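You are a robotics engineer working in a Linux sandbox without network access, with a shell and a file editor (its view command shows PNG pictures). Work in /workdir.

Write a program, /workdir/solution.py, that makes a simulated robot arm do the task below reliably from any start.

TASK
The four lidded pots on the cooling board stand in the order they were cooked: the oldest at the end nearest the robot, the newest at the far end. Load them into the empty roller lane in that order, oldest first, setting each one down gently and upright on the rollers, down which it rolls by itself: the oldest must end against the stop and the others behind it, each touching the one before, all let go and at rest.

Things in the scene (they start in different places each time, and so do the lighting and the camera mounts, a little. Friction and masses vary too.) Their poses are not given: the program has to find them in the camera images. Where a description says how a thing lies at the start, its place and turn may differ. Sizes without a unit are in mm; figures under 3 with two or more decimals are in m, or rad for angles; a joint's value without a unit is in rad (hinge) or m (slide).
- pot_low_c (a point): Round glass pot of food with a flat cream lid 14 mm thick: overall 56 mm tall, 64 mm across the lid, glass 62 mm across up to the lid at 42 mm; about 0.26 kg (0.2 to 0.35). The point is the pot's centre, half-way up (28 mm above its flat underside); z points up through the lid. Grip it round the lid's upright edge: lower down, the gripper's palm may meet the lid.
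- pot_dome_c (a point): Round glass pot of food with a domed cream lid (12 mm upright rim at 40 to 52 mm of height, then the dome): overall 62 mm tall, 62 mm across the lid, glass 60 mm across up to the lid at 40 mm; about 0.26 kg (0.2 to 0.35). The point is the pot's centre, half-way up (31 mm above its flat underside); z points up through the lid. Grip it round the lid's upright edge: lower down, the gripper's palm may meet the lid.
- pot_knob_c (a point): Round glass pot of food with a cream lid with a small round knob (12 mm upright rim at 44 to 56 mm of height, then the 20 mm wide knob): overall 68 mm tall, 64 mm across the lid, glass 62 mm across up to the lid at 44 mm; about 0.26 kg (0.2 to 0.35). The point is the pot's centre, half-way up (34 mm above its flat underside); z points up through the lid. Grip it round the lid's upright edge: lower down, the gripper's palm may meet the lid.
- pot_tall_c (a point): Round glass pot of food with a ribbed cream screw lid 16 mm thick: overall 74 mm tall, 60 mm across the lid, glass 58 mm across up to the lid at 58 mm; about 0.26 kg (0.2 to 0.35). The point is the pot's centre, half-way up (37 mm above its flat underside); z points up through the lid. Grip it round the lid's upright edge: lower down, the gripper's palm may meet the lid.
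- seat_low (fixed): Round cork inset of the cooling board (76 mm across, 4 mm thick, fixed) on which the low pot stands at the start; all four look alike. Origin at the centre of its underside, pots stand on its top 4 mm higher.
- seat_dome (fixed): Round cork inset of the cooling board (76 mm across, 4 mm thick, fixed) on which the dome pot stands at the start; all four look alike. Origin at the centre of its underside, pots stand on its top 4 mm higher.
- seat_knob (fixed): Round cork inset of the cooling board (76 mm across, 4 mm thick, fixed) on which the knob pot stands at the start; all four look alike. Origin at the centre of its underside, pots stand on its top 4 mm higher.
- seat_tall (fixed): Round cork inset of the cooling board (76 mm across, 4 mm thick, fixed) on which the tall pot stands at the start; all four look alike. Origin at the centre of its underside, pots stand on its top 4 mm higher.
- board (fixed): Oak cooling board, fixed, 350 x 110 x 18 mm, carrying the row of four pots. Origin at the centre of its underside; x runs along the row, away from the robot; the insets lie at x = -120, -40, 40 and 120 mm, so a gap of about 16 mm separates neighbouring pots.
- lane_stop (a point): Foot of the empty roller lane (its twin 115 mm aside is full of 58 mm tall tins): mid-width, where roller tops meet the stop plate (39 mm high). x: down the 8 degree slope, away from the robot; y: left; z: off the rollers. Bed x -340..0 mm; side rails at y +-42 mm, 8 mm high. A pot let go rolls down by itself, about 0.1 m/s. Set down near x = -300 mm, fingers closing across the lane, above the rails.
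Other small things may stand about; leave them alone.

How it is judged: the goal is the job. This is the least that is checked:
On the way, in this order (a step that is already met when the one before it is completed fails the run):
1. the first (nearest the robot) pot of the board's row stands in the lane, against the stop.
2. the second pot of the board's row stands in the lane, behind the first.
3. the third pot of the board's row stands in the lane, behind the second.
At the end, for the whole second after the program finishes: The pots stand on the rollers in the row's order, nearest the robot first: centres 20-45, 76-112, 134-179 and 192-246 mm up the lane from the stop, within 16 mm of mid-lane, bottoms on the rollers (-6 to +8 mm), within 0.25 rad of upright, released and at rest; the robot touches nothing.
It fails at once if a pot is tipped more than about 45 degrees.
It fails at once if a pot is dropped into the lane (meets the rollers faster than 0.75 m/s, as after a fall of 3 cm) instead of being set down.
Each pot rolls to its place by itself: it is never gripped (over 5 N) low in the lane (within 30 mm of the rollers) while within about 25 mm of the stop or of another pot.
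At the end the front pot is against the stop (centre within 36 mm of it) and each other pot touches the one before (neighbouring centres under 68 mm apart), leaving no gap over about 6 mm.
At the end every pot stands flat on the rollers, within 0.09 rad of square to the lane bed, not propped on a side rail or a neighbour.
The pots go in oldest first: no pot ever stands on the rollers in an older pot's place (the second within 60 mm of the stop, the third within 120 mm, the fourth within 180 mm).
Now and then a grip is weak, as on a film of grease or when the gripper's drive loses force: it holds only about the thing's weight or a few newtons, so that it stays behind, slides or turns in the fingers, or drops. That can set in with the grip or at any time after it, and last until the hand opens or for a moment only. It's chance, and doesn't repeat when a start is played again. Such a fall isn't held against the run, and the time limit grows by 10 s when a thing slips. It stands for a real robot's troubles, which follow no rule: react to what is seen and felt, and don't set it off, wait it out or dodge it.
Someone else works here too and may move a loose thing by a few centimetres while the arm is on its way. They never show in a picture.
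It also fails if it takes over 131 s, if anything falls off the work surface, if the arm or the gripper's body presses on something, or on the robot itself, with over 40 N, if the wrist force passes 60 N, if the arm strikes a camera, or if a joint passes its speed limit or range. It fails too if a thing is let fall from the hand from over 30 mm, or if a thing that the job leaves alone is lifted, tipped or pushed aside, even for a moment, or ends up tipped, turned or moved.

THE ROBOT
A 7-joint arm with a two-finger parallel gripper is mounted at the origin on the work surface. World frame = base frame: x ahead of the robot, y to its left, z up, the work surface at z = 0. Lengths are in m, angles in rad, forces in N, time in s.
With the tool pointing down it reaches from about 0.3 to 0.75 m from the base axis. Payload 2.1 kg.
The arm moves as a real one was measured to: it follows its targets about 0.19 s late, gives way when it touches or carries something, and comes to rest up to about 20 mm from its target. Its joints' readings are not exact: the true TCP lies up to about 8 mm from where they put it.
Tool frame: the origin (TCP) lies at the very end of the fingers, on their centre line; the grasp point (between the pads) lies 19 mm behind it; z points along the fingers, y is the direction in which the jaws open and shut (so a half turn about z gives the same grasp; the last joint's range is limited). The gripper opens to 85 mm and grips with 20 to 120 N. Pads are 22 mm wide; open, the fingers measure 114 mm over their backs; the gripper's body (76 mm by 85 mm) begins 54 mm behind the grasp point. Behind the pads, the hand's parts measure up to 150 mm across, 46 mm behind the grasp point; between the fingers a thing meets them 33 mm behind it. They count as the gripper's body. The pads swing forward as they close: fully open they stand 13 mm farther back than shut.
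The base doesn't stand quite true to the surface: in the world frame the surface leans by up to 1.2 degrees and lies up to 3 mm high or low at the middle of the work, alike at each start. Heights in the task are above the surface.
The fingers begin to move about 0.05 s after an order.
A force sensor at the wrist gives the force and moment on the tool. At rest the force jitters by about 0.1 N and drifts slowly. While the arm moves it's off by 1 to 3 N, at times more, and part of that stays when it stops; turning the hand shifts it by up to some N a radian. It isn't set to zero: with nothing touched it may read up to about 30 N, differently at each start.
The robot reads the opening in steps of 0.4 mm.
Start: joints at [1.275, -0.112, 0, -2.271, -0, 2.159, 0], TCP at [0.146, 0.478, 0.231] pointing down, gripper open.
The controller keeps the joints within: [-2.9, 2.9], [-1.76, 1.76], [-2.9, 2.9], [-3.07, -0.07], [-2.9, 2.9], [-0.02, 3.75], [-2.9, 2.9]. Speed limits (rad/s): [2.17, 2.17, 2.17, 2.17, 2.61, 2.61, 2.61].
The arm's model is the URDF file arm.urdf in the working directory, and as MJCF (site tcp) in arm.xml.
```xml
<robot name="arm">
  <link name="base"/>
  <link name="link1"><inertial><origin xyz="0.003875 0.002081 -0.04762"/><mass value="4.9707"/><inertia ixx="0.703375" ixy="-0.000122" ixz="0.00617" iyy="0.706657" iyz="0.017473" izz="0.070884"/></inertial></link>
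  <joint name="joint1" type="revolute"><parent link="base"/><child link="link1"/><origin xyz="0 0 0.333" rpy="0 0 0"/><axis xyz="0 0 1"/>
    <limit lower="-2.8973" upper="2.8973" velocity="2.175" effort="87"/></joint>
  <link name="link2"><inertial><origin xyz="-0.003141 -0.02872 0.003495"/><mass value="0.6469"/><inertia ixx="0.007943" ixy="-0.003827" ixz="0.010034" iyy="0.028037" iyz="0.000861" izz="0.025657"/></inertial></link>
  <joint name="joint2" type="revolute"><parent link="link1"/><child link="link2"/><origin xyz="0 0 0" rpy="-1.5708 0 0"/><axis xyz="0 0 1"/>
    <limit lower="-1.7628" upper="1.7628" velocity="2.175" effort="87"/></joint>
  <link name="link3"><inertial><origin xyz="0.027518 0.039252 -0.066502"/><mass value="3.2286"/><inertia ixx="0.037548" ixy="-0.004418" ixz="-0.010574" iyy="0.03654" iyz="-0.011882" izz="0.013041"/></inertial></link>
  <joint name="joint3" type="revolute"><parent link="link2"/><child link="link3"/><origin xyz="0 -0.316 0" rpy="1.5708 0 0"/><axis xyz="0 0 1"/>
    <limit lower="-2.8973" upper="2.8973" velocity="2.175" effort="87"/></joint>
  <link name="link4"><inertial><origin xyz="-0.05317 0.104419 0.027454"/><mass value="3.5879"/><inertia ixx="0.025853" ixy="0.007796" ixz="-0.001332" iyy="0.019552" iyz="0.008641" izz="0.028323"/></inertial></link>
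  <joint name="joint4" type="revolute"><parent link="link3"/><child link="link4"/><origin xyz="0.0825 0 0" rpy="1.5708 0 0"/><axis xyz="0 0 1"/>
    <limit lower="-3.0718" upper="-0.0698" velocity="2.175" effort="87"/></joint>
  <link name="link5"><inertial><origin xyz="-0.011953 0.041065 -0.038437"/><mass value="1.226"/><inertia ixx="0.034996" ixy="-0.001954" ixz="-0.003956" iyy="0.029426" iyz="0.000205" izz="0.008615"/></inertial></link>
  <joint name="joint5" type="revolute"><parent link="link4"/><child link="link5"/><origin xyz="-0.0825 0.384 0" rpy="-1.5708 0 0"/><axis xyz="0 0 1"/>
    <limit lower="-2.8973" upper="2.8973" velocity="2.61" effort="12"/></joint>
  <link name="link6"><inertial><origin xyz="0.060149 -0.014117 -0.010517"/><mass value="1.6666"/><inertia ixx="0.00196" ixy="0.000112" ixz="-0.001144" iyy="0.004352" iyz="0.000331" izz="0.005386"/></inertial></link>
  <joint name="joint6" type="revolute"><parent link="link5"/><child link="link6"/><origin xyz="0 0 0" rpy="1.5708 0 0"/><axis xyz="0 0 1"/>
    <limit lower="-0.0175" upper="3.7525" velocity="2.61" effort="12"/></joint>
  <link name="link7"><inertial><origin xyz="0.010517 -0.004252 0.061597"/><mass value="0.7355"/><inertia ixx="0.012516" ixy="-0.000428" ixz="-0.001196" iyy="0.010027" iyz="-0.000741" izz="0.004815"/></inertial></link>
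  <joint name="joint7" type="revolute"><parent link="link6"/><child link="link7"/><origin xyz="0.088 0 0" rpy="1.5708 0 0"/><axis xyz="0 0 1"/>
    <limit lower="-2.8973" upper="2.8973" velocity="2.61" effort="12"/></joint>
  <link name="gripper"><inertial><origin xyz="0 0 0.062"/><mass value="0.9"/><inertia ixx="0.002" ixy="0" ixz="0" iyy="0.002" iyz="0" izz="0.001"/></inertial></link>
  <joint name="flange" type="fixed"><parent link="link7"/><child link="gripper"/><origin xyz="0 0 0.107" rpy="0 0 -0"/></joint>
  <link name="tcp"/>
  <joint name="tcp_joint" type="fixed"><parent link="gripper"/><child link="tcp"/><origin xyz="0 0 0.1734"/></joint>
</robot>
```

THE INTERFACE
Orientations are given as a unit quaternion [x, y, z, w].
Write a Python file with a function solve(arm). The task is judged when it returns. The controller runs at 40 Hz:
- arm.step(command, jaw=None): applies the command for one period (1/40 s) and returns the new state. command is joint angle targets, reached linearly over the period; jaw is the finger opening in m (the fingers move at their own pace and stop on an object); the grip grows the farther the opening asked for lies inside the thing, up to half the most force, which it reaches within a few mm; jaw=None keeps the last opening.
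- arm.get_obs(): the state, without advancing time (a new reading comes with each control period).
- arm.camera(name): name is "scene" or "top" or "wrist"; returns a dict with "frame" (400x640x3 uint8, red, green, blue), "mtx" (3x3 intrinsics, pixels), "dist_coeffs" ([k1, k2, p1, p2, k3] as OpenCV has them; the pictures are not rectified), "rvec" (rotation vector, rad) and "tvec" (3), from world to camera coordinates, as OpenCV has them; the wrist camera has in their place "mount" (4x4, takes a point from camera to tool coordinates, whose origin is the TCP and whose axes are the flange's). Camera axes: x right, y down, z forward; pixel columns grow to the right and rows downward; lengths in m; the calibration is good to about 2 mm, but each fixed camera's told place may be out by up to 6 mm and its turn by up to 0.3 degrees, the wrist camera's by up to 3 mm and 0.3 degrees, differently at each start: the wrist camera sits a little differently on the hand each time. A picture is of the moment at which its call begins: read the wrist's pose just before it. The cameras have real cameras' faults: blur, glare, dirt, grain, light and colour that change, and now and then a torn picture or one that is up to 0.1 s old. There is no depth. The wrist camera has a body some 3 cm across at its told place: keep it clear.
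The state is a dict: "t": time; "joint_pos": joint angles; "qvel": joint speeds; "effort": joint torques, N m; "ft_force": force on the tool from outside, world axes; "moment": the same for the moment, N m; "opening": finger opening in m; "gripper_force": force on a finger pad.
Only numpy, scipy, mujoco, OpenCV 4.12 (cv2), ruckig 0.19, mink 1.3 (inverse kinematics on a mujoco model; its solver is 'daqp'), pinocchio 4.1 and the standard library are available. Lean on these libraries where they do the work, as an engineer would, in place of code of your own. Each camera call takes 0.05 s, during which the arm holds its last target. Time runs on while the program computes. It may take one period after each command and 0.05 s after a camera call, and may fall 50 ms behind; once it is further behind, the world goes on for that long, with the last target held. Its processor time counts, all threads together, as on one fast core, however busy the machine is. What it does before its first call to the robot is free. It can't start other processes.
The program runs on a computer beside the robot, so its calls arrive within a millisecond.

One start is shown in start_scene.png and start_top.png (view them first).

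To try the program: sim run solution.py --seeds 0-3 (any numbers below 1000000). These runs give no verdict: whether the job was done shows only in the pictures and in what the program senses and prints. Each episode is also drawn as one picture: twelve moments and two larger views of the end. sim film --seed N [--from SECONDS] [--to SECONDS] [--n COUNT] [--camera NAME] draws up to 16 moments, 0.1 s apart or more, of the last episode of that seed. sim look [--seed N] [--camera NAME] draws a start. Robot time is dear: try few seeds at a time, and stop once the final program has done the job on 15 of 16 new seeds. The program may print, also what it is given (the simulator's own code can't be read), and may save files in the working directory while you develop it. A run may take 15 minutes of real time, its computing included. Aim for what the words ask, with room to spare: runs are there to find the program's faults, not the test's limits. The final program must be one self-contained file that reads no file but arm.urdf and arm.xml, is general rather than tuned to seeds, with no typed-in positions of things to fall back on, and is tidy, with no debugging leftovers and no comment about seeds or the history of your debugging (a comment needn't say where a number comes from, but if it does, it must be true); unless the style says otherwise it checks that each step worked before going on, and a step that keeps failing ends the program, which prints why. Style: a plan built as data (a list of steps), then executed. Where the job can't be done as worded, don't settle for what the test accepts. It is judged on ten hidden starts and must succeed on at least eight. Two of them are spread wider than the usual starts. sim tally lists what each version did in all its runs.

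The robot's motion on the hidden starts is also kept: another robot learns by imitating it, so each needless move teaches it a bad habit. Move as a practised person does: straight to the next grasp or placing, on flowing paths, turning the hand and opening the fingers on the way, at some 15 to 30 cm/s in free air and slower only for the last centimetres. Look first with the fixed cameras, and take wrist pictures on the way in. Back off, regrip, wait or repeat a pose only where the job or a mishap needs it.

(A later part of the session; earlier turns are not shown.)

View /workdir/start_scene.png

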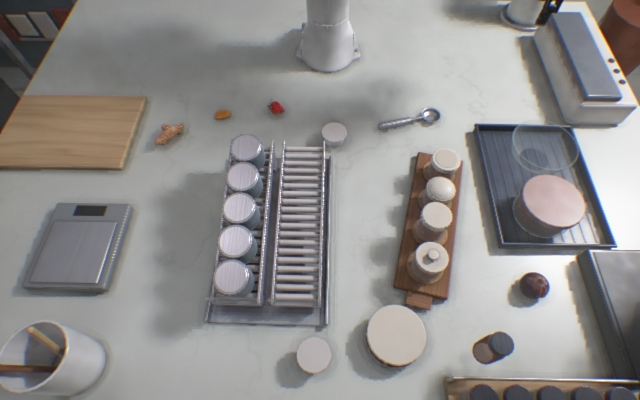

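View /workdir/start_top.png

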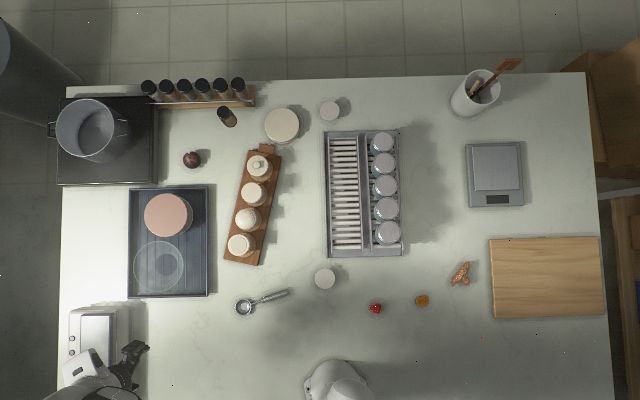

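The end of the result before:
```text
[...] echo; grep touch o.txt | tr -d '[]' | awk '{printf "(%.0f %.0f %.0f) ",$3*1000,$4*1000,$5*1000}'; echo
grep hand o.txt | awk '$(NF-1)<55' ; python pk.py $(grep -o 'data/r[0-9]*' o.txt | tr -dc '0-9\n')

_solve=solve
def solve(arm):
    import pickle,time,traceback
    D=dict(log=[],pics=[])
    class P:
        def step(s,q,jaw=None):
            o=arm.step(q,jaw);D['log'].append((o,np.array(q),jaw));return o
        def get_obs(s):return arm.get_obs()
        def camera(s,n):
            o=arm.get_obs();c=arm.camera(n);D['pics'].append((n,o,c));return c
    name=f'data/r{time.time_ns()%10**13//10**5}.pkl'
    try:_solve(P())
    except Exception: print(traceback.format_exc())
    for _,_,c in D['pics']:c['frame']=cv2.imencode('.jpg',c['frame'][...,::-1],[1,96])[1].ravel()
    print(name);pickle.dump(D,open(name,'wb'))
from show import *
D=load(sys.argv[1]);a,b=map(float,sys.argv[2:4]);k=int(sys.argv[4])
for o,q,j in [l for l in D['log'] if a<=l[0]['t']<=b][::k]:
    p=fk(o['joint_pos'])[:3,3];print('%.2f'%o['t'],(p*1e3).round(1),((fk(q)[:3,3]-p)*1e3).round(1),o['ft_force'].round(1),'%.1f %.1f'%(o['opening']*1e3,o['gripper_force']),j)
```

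```bash
cd /workdir && cat -n solution.py | sed -n 896,1000p; grep -n "" o.txt | grep -n -B45 -A3 "seed 17" | tail -70
```

View /workdir/pics/part_1_17.png

View /workdir/pics/part_2_17.png

```text
   896	    def roomiest_yaw(self, lid, things, usual):
   897	        """The least turn of the hand that leaves the open fingers room beside the things and the rack."""
   898	        if abs(self.from_lane(lid)[1]) < RAIL_Y:
   899	            return self.lane[3]
   900	
   901	        def room(yaw):
   902	            fingers = place(np.r_[lid, yaw], lattice((-0.012, 0.012), (-0.058, -0.042, 0.042, 0.058), [0]))
   903	            gaps = [self.rack_gap(fingers).min()]
   904	            gaps += [distance(fingers, thing).min() - ANY_KIND.radius for thing in things]
   905	            return min(0.015, *gaps) - 0.002 * abs(yaw - usual)
   906	        return max(usual + np.radians(span(90, 15)), key=room)
   907	
   908	
   909	Step = namedtuple("Step", "action pot")
   910	
   911	
   912	def make_plan(job):
   913	    plan = [Step(job.survey, None)]
   914	    for before, pot in zip([None] + job.pots, job.pots):
   915	        plan += [Step(job.reach, pot), Step(job.grip, pot)]
   916	        if before:
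   917	            plan.append(Step(job.confirm, before))
   918	        plan += [Step(action, pot) for action in (job.pick_up, job.carry, job.set_down, job.release)]
   919	    return plan + [Step(job.let_rest, job.pots[-1]), Step(job.confirm, job.pots[-1])]
   920	
   921	
   922	def execute(job, plan):
   923	    """Run the steps in turn; after a mishap, recover and take up the same pot again."""
   924	    mishaps = Counter()
   925	    index = 0
   926	    while index < len(plan):
   927	        action, pot = plan[index]
   928	        try:
   929	            action(pot)
   930	            index += 1
   931	        except Mishap as mishap:
   932	            subject = f"pot {pot.number}" if pot else "survey"
   933	            print(f"{job.robot.time:.1f} s, {subject}: {mishap}")
   934	            mishaps[subject] += 1
   935	            if mishaps[subject] == TRIES:
   936	                raise Failure(f"{subject} went wrong {TRIES} times: {mishap}") from None
   937	            if pot:
   938	                resume = job.recover(pot)
   939	                index = plan.index(Step(resume, pot)) if resume else plan.index(Step(job.release, pot)) + 1
   940	
   941	
   942	def solve(arm):
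   943	    job = Job(Robot(arm))
   944	    try:
   945	        execute(job, make_plan(job))
   946	        print("All four pots are in the lane.")
   947	    except Failure as failure:
   948	        print(f"Stopped: {failure}")
   949	        job.robot.halt()
   950	        job.robot.wait(0.5, touching=True)
166-166:    lid 23.27 [0.6393 0.249  0.08  ] 0.49 0.58 0.69 [0.591 0.182 0.17 ]
167-167:    lid 23.49 [0.6361 0.2486 0.082 ] 0.65 0.72 0.88 [0.614 0.233 0.157]
168-168:    lid 23.72 [0.6362 0.2493 0.081 ] 0.67 0.84 0.84 [0.624 0.251 0.12 ]
169-169:    lid 23.94 [0.6334 0.2501 0.083 ] 0.66 0.82 0.82 [0.637 0.249 0.102]
170-170:    grip 24.79 0.0624 [0.6361 0.2493 0.082 ] [-0.0002 -0.0001 -0.0326] 0.0201 moved 15
171-171:    arr 3.8 0 1.13 0.47
172-172:    hand 25.27 [ 0.     -0.0005  0.0307] 0.71 0.0267 66 0.0624
173-173:    hand 25.77 [ 0.     -0.0005  0.0297] 0.68 0.0307 66 0.0624
174-174:    hand 26.27 [ 0.     -0.0005  0.0297] 0.83 0.0307 66 0.0624
175-175:    hand 26.77 [ 0.     -0.0005  0.0297] 0.73 0.0307 66 0.0624
176-176:    hand 27.27 [ 0.     -0.0005  0.0297] 0.76 0.0307 66 0.0624
177-177:    lane 27.27 [-0.0075  0.004 ] 0.025 0.71 0.11
178-178:    touch 28.32 [ 0.0026  0.0014 -0.0024]
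179-179:    arr 1.93 0 0.99 0.44
180-180:    All four pots are in the lane.
181-181:    data/r58045716.pkl
182:182:seed 17: stopped at 7.42 s: the force at the wrist passed 60 N (7.42 s, 0.12 s of it while the program computed)
183-183:  peaks (forces smoothed over 0.04 s; joint_speed as a share of its limit): {'wrist_N': 60.49, 'joint_speed': 0.42}
184-184:  printed:
185-185:    lid 1.97 [0.4315 0.1394 0.08  ] 0.5 0.71 0.71 [0.373 0.205 0.161]
--
386-386:    lane 5.34 [-0.0085 -0.0024] -0.01 0.6 0.08
387-387:    hand 5.57 [0.     0.     0.0342] 0.84 0.0352 65 0.0587
388-388:    lane 5.57 [-0.009  -0.0071] -0.01 0.59 0.0
389-389:    touch 6.22 [0.0014 0.0012 0.0062]
390-390:    lid 8.12 [0.4923 0.1933 0.083 ] 0.6 0.77 0.8 [0.478 0.127 0.164]
391-391:    lid 8.34 [0.4906 0.1942 0.085 ] 0.77 0.93 0.93 [0.487 0.182 0.144]
392-392:    lid 8.57 [0.4904 0.1951 0.083 ] 0.76 0.88 0.88 [0.489 0.203 0.107]
393-393:    grip 9.39 0.062 [0.4906 0.1942 0.083 ] [ 0.0006 -0.001  -0.0277] 0.0205 moved 13
394-394:    arr 3.13 0 1.12 0.68
395-395:    hand 9.89 [0.     0.     0.0182] 0.74 0.0212 66 0.062
396-396:    hand 10.37 [0.     0.     0.0152] 0.7 0.0212 66 0.0617
397-397:    hand 10.84 [ 0.     -0.0005  0.0142] 0.65 0.0212 66 0.0617
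398-398:    hand 11.32 [0.     0.     0.0142] 0.75 0.0212 66 0.0617
399-399:    lane 11.32 [-0.0075 -0.0004] 0.0 0.58 0.16
400-400:    touch 12.02 [0.0017 0.0004 0.0022]
401-401:    lid 13.82 [0.5681 0.1738 0.084 ] 0.63 0.74 0.85 [0.538 0.114 0.161]
402-402:    lid 14.04 [0.5666 0.1748 0.084 ] 0.75 0.93 0.93 [0.56  0.167 0.148]
403-403:    lid 14.27 [0.5667 0.1759 0.082 ] 0.72 0.86 0.86 [0.567 0.186 0.109]
404-404:    grip 15.04 0.062 [0.5667 0.1748 0.084 ] [ 0.0001 -0.0008 -0.0284] 0.0213 moved 15
405-405:    arr 2.95 0 1.13 0.66
406-406:    hand 15.52 [ 0.     -0.0005  0.0177] 0.74 0.0217 66 0.062
407-407:    hand 15.99 [ 0.     -0.0005  0.0187] 0.81 0.0177 66 0.062
408-408:    hand 16.47 [ 0.     -0.0005  0.0187] 0.78 0.0177 66 0.062
409-409:    hand 16.94 [ 0.     -0.0005  0.0177] 0.78 0.0177 66 0.062
410-410:    lane 16.94 [-0.0205 -0.0056] 0.015 0.5 0.17
411-411:    touch 17.74 [ 0.0016  0.0003 -0.    ]
412-412:    lid 19.64 [0.6506 0.16   0.073 ] 0.49 0.63 0.71 [0.601 0.114 0.16 ]
413-413:    lid 19.87 [0.6493 0.16   0.073 ] 0.64 0.78 0.83 [0.632 0.161 0.143]
414-414:    lid 20.09 [0.6485 0.161  0.073 ] 0.68 0.82 0.82 [0.647 0.173 0.106]
415-415:    lid 20.32 [0.6483 0.1615 0.073 ] 0.69 0.83 0.83 [0.65  0.159 0.095]
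416-416:    lid 20.54 [0.6474 0.1629 0.068 ] 0.7 0.82 0.82 [0.65  0.16  0.091]
417-417:    grip 21.22 0.0602 [0.6483 0.1615 0.073 ] [-0.0008 -0.0005 -0.0308] 0.021 moved 11
418-418:    arr 3.4 0 0.95 0.69
419-419:    hand 21.69 [ 0.     -0.0005  0.0338] 0.65 0.0308 65 0.0602
420-420:    hand 22.19 [ 0.     -0.0005  0.0298] 0.65 0.0308 65 0.0602
421-421:    hand 22.69 [ 0.     -0.0005  0.0288] 0.66 0.0308 65 0.0602
422-422:    hand 23.19 [0.     0.     0.0298] 0.69 0.0308 65 0.0602
423-423:    lane 23.19 [-0.0085 -0.0022] -0.01 0.72 0.17
424-424:    touch 23.94 [0.0024 0.0004 0.004 ]
425-425:    arr 1.9 0 0.88 0.65
426-426:    All four pots are in the lane.
427-427:    data/r58578998.pkl
428-428:seed 14 drawn, picture: /workdir/pics/film_59_14.png
429-429:seed 15 drawn, picture: /workdir/pics/film_59_15.png
430-430:seed 16 drawn, picture: /workdir/pics/film_59_16.png
431:431:seed 17 drawn, picture: /workdir/pics/film_59_17.png
432-432:seed 18 drawn, picture: /workdir/pics/film_59_18.png
433-433:seed 19 drawn, picture: /workdir/pics/film_59_19.png
434-434:seed 20 drawn, picture: /workdir/pics/film_59_20.png
```

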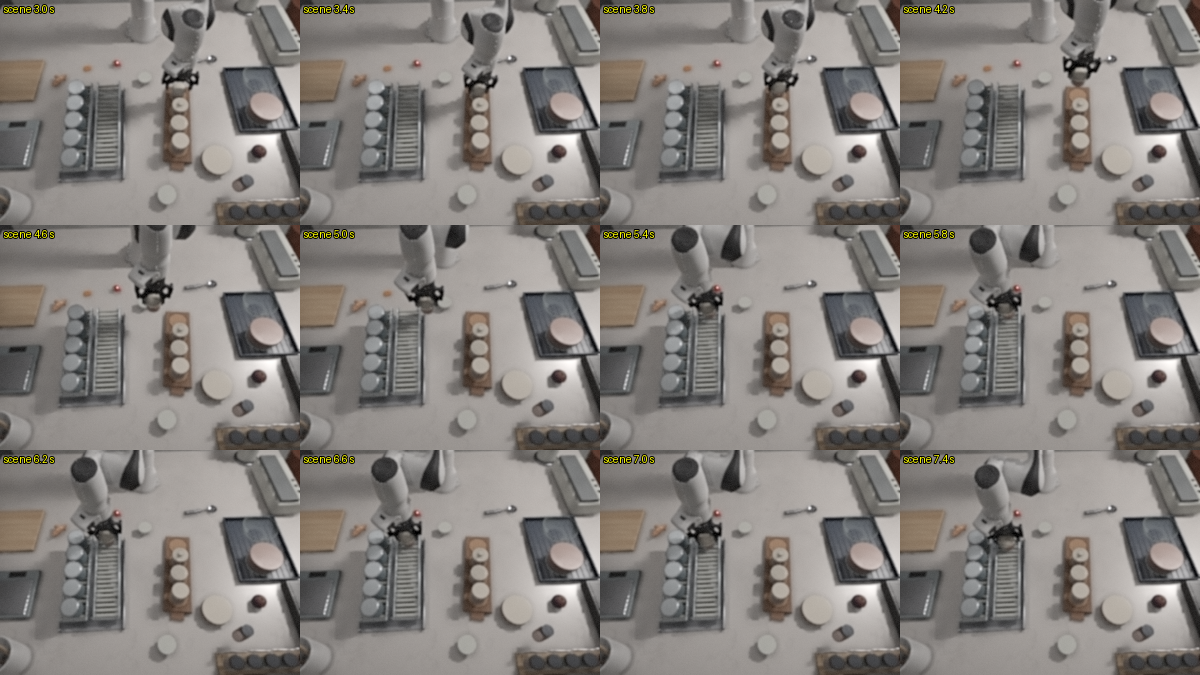

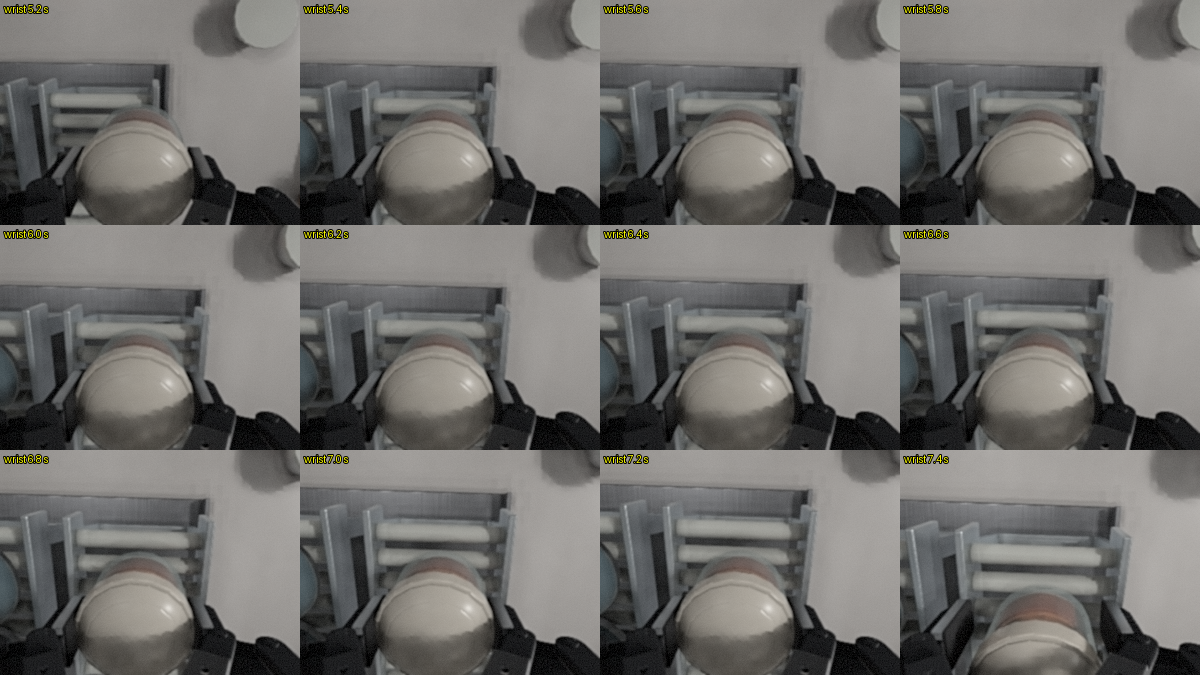

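```bash
cd /workdir && cat show.py | head -30; grep -o 'data/r[0-9]*' o.txt; cat > sd.py <<'E'
from show import *
import re,cv2
txt=open('o.txt').read()
img=np.full((900,1400,3),255,np.uint8)
k=0
for blk in txt.split('\nseed ')[:]:
    m=re.search(r'data/r(\d+)',blk)
    if not m: continue
    D=load(m.group(1))
    T=np.array([l[0]['t'] for l in D['log']]);F=np.array([l[0]['ft_force'][2] for l in D['log']])
    Z=np.array([fk(l[0]['joint_pos'])[2,3] for l in D['log']])
    for t in re.findall(r'touch ([\d.]+)',blk):
        t=float(t);i=np.searchsorted(T,t-1e-3)
        sel=np.arange(i-36,i+14)
        x0,y0=(k%7)*200,(k//7)*220;k+=1
        f=F[sel]-np.median(F[i-36:i-24]);z=(Z[sel]-Z[i])*1e3
        for v in(0,3.5,6):cv2.line(img,(x0,int(y0+150-v*12)),(x0+195,int(y0+150-v*12)),(200,200,200))
        cv2.line(img,(x0+36*4,y0),(x0+36*4,y0+210),(200,200,200))
        cv2.polylines(img,[np.c_[x0+np.arange(50)*4,y0+150-f*12].astype(np.int32)],False,(0,0,255))
        cv2.polylines(img,[np.c_[x0+np.arange(50)*4,y0+150-np.minimum(z,48)*3].astype(np.int32)],False,(255,0,0))
cv2.imwrite('m.png',img)
E
python sd.py
```

View /workdir/m.png

```text
import sys
from an import *
def load(n):
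    D=pickle.load(open(f'data/r{n}.pkl','rb'))
    for _,_,c in D['pics']:
        if c['frame'].ndim==1:c['frame']=cv2.imdecode(c['frame'],1)[...,::-1].copy()
    return D
if __name__=='__main__':
    D=load(sys.argv[1]);a,b=map(float,sys.argv[2:4]);k=int(sys.argv[4]) if len(sys.argv)>4 else 1
    ims=[cv2.putText(c['frame'][...,::-1].copy(),'%.2f'%o['t'],(5,30),0,1,(0,0,255),2) for n,o,c in D['pics'] if a<=o['t']<=b][::k]
    sheet(ims,4,'m.png',.75)
data/r58045792
data/r58045994
data/r58045716
data/r58192720
data/r58476729
data/r58540026
data/r58578998
```

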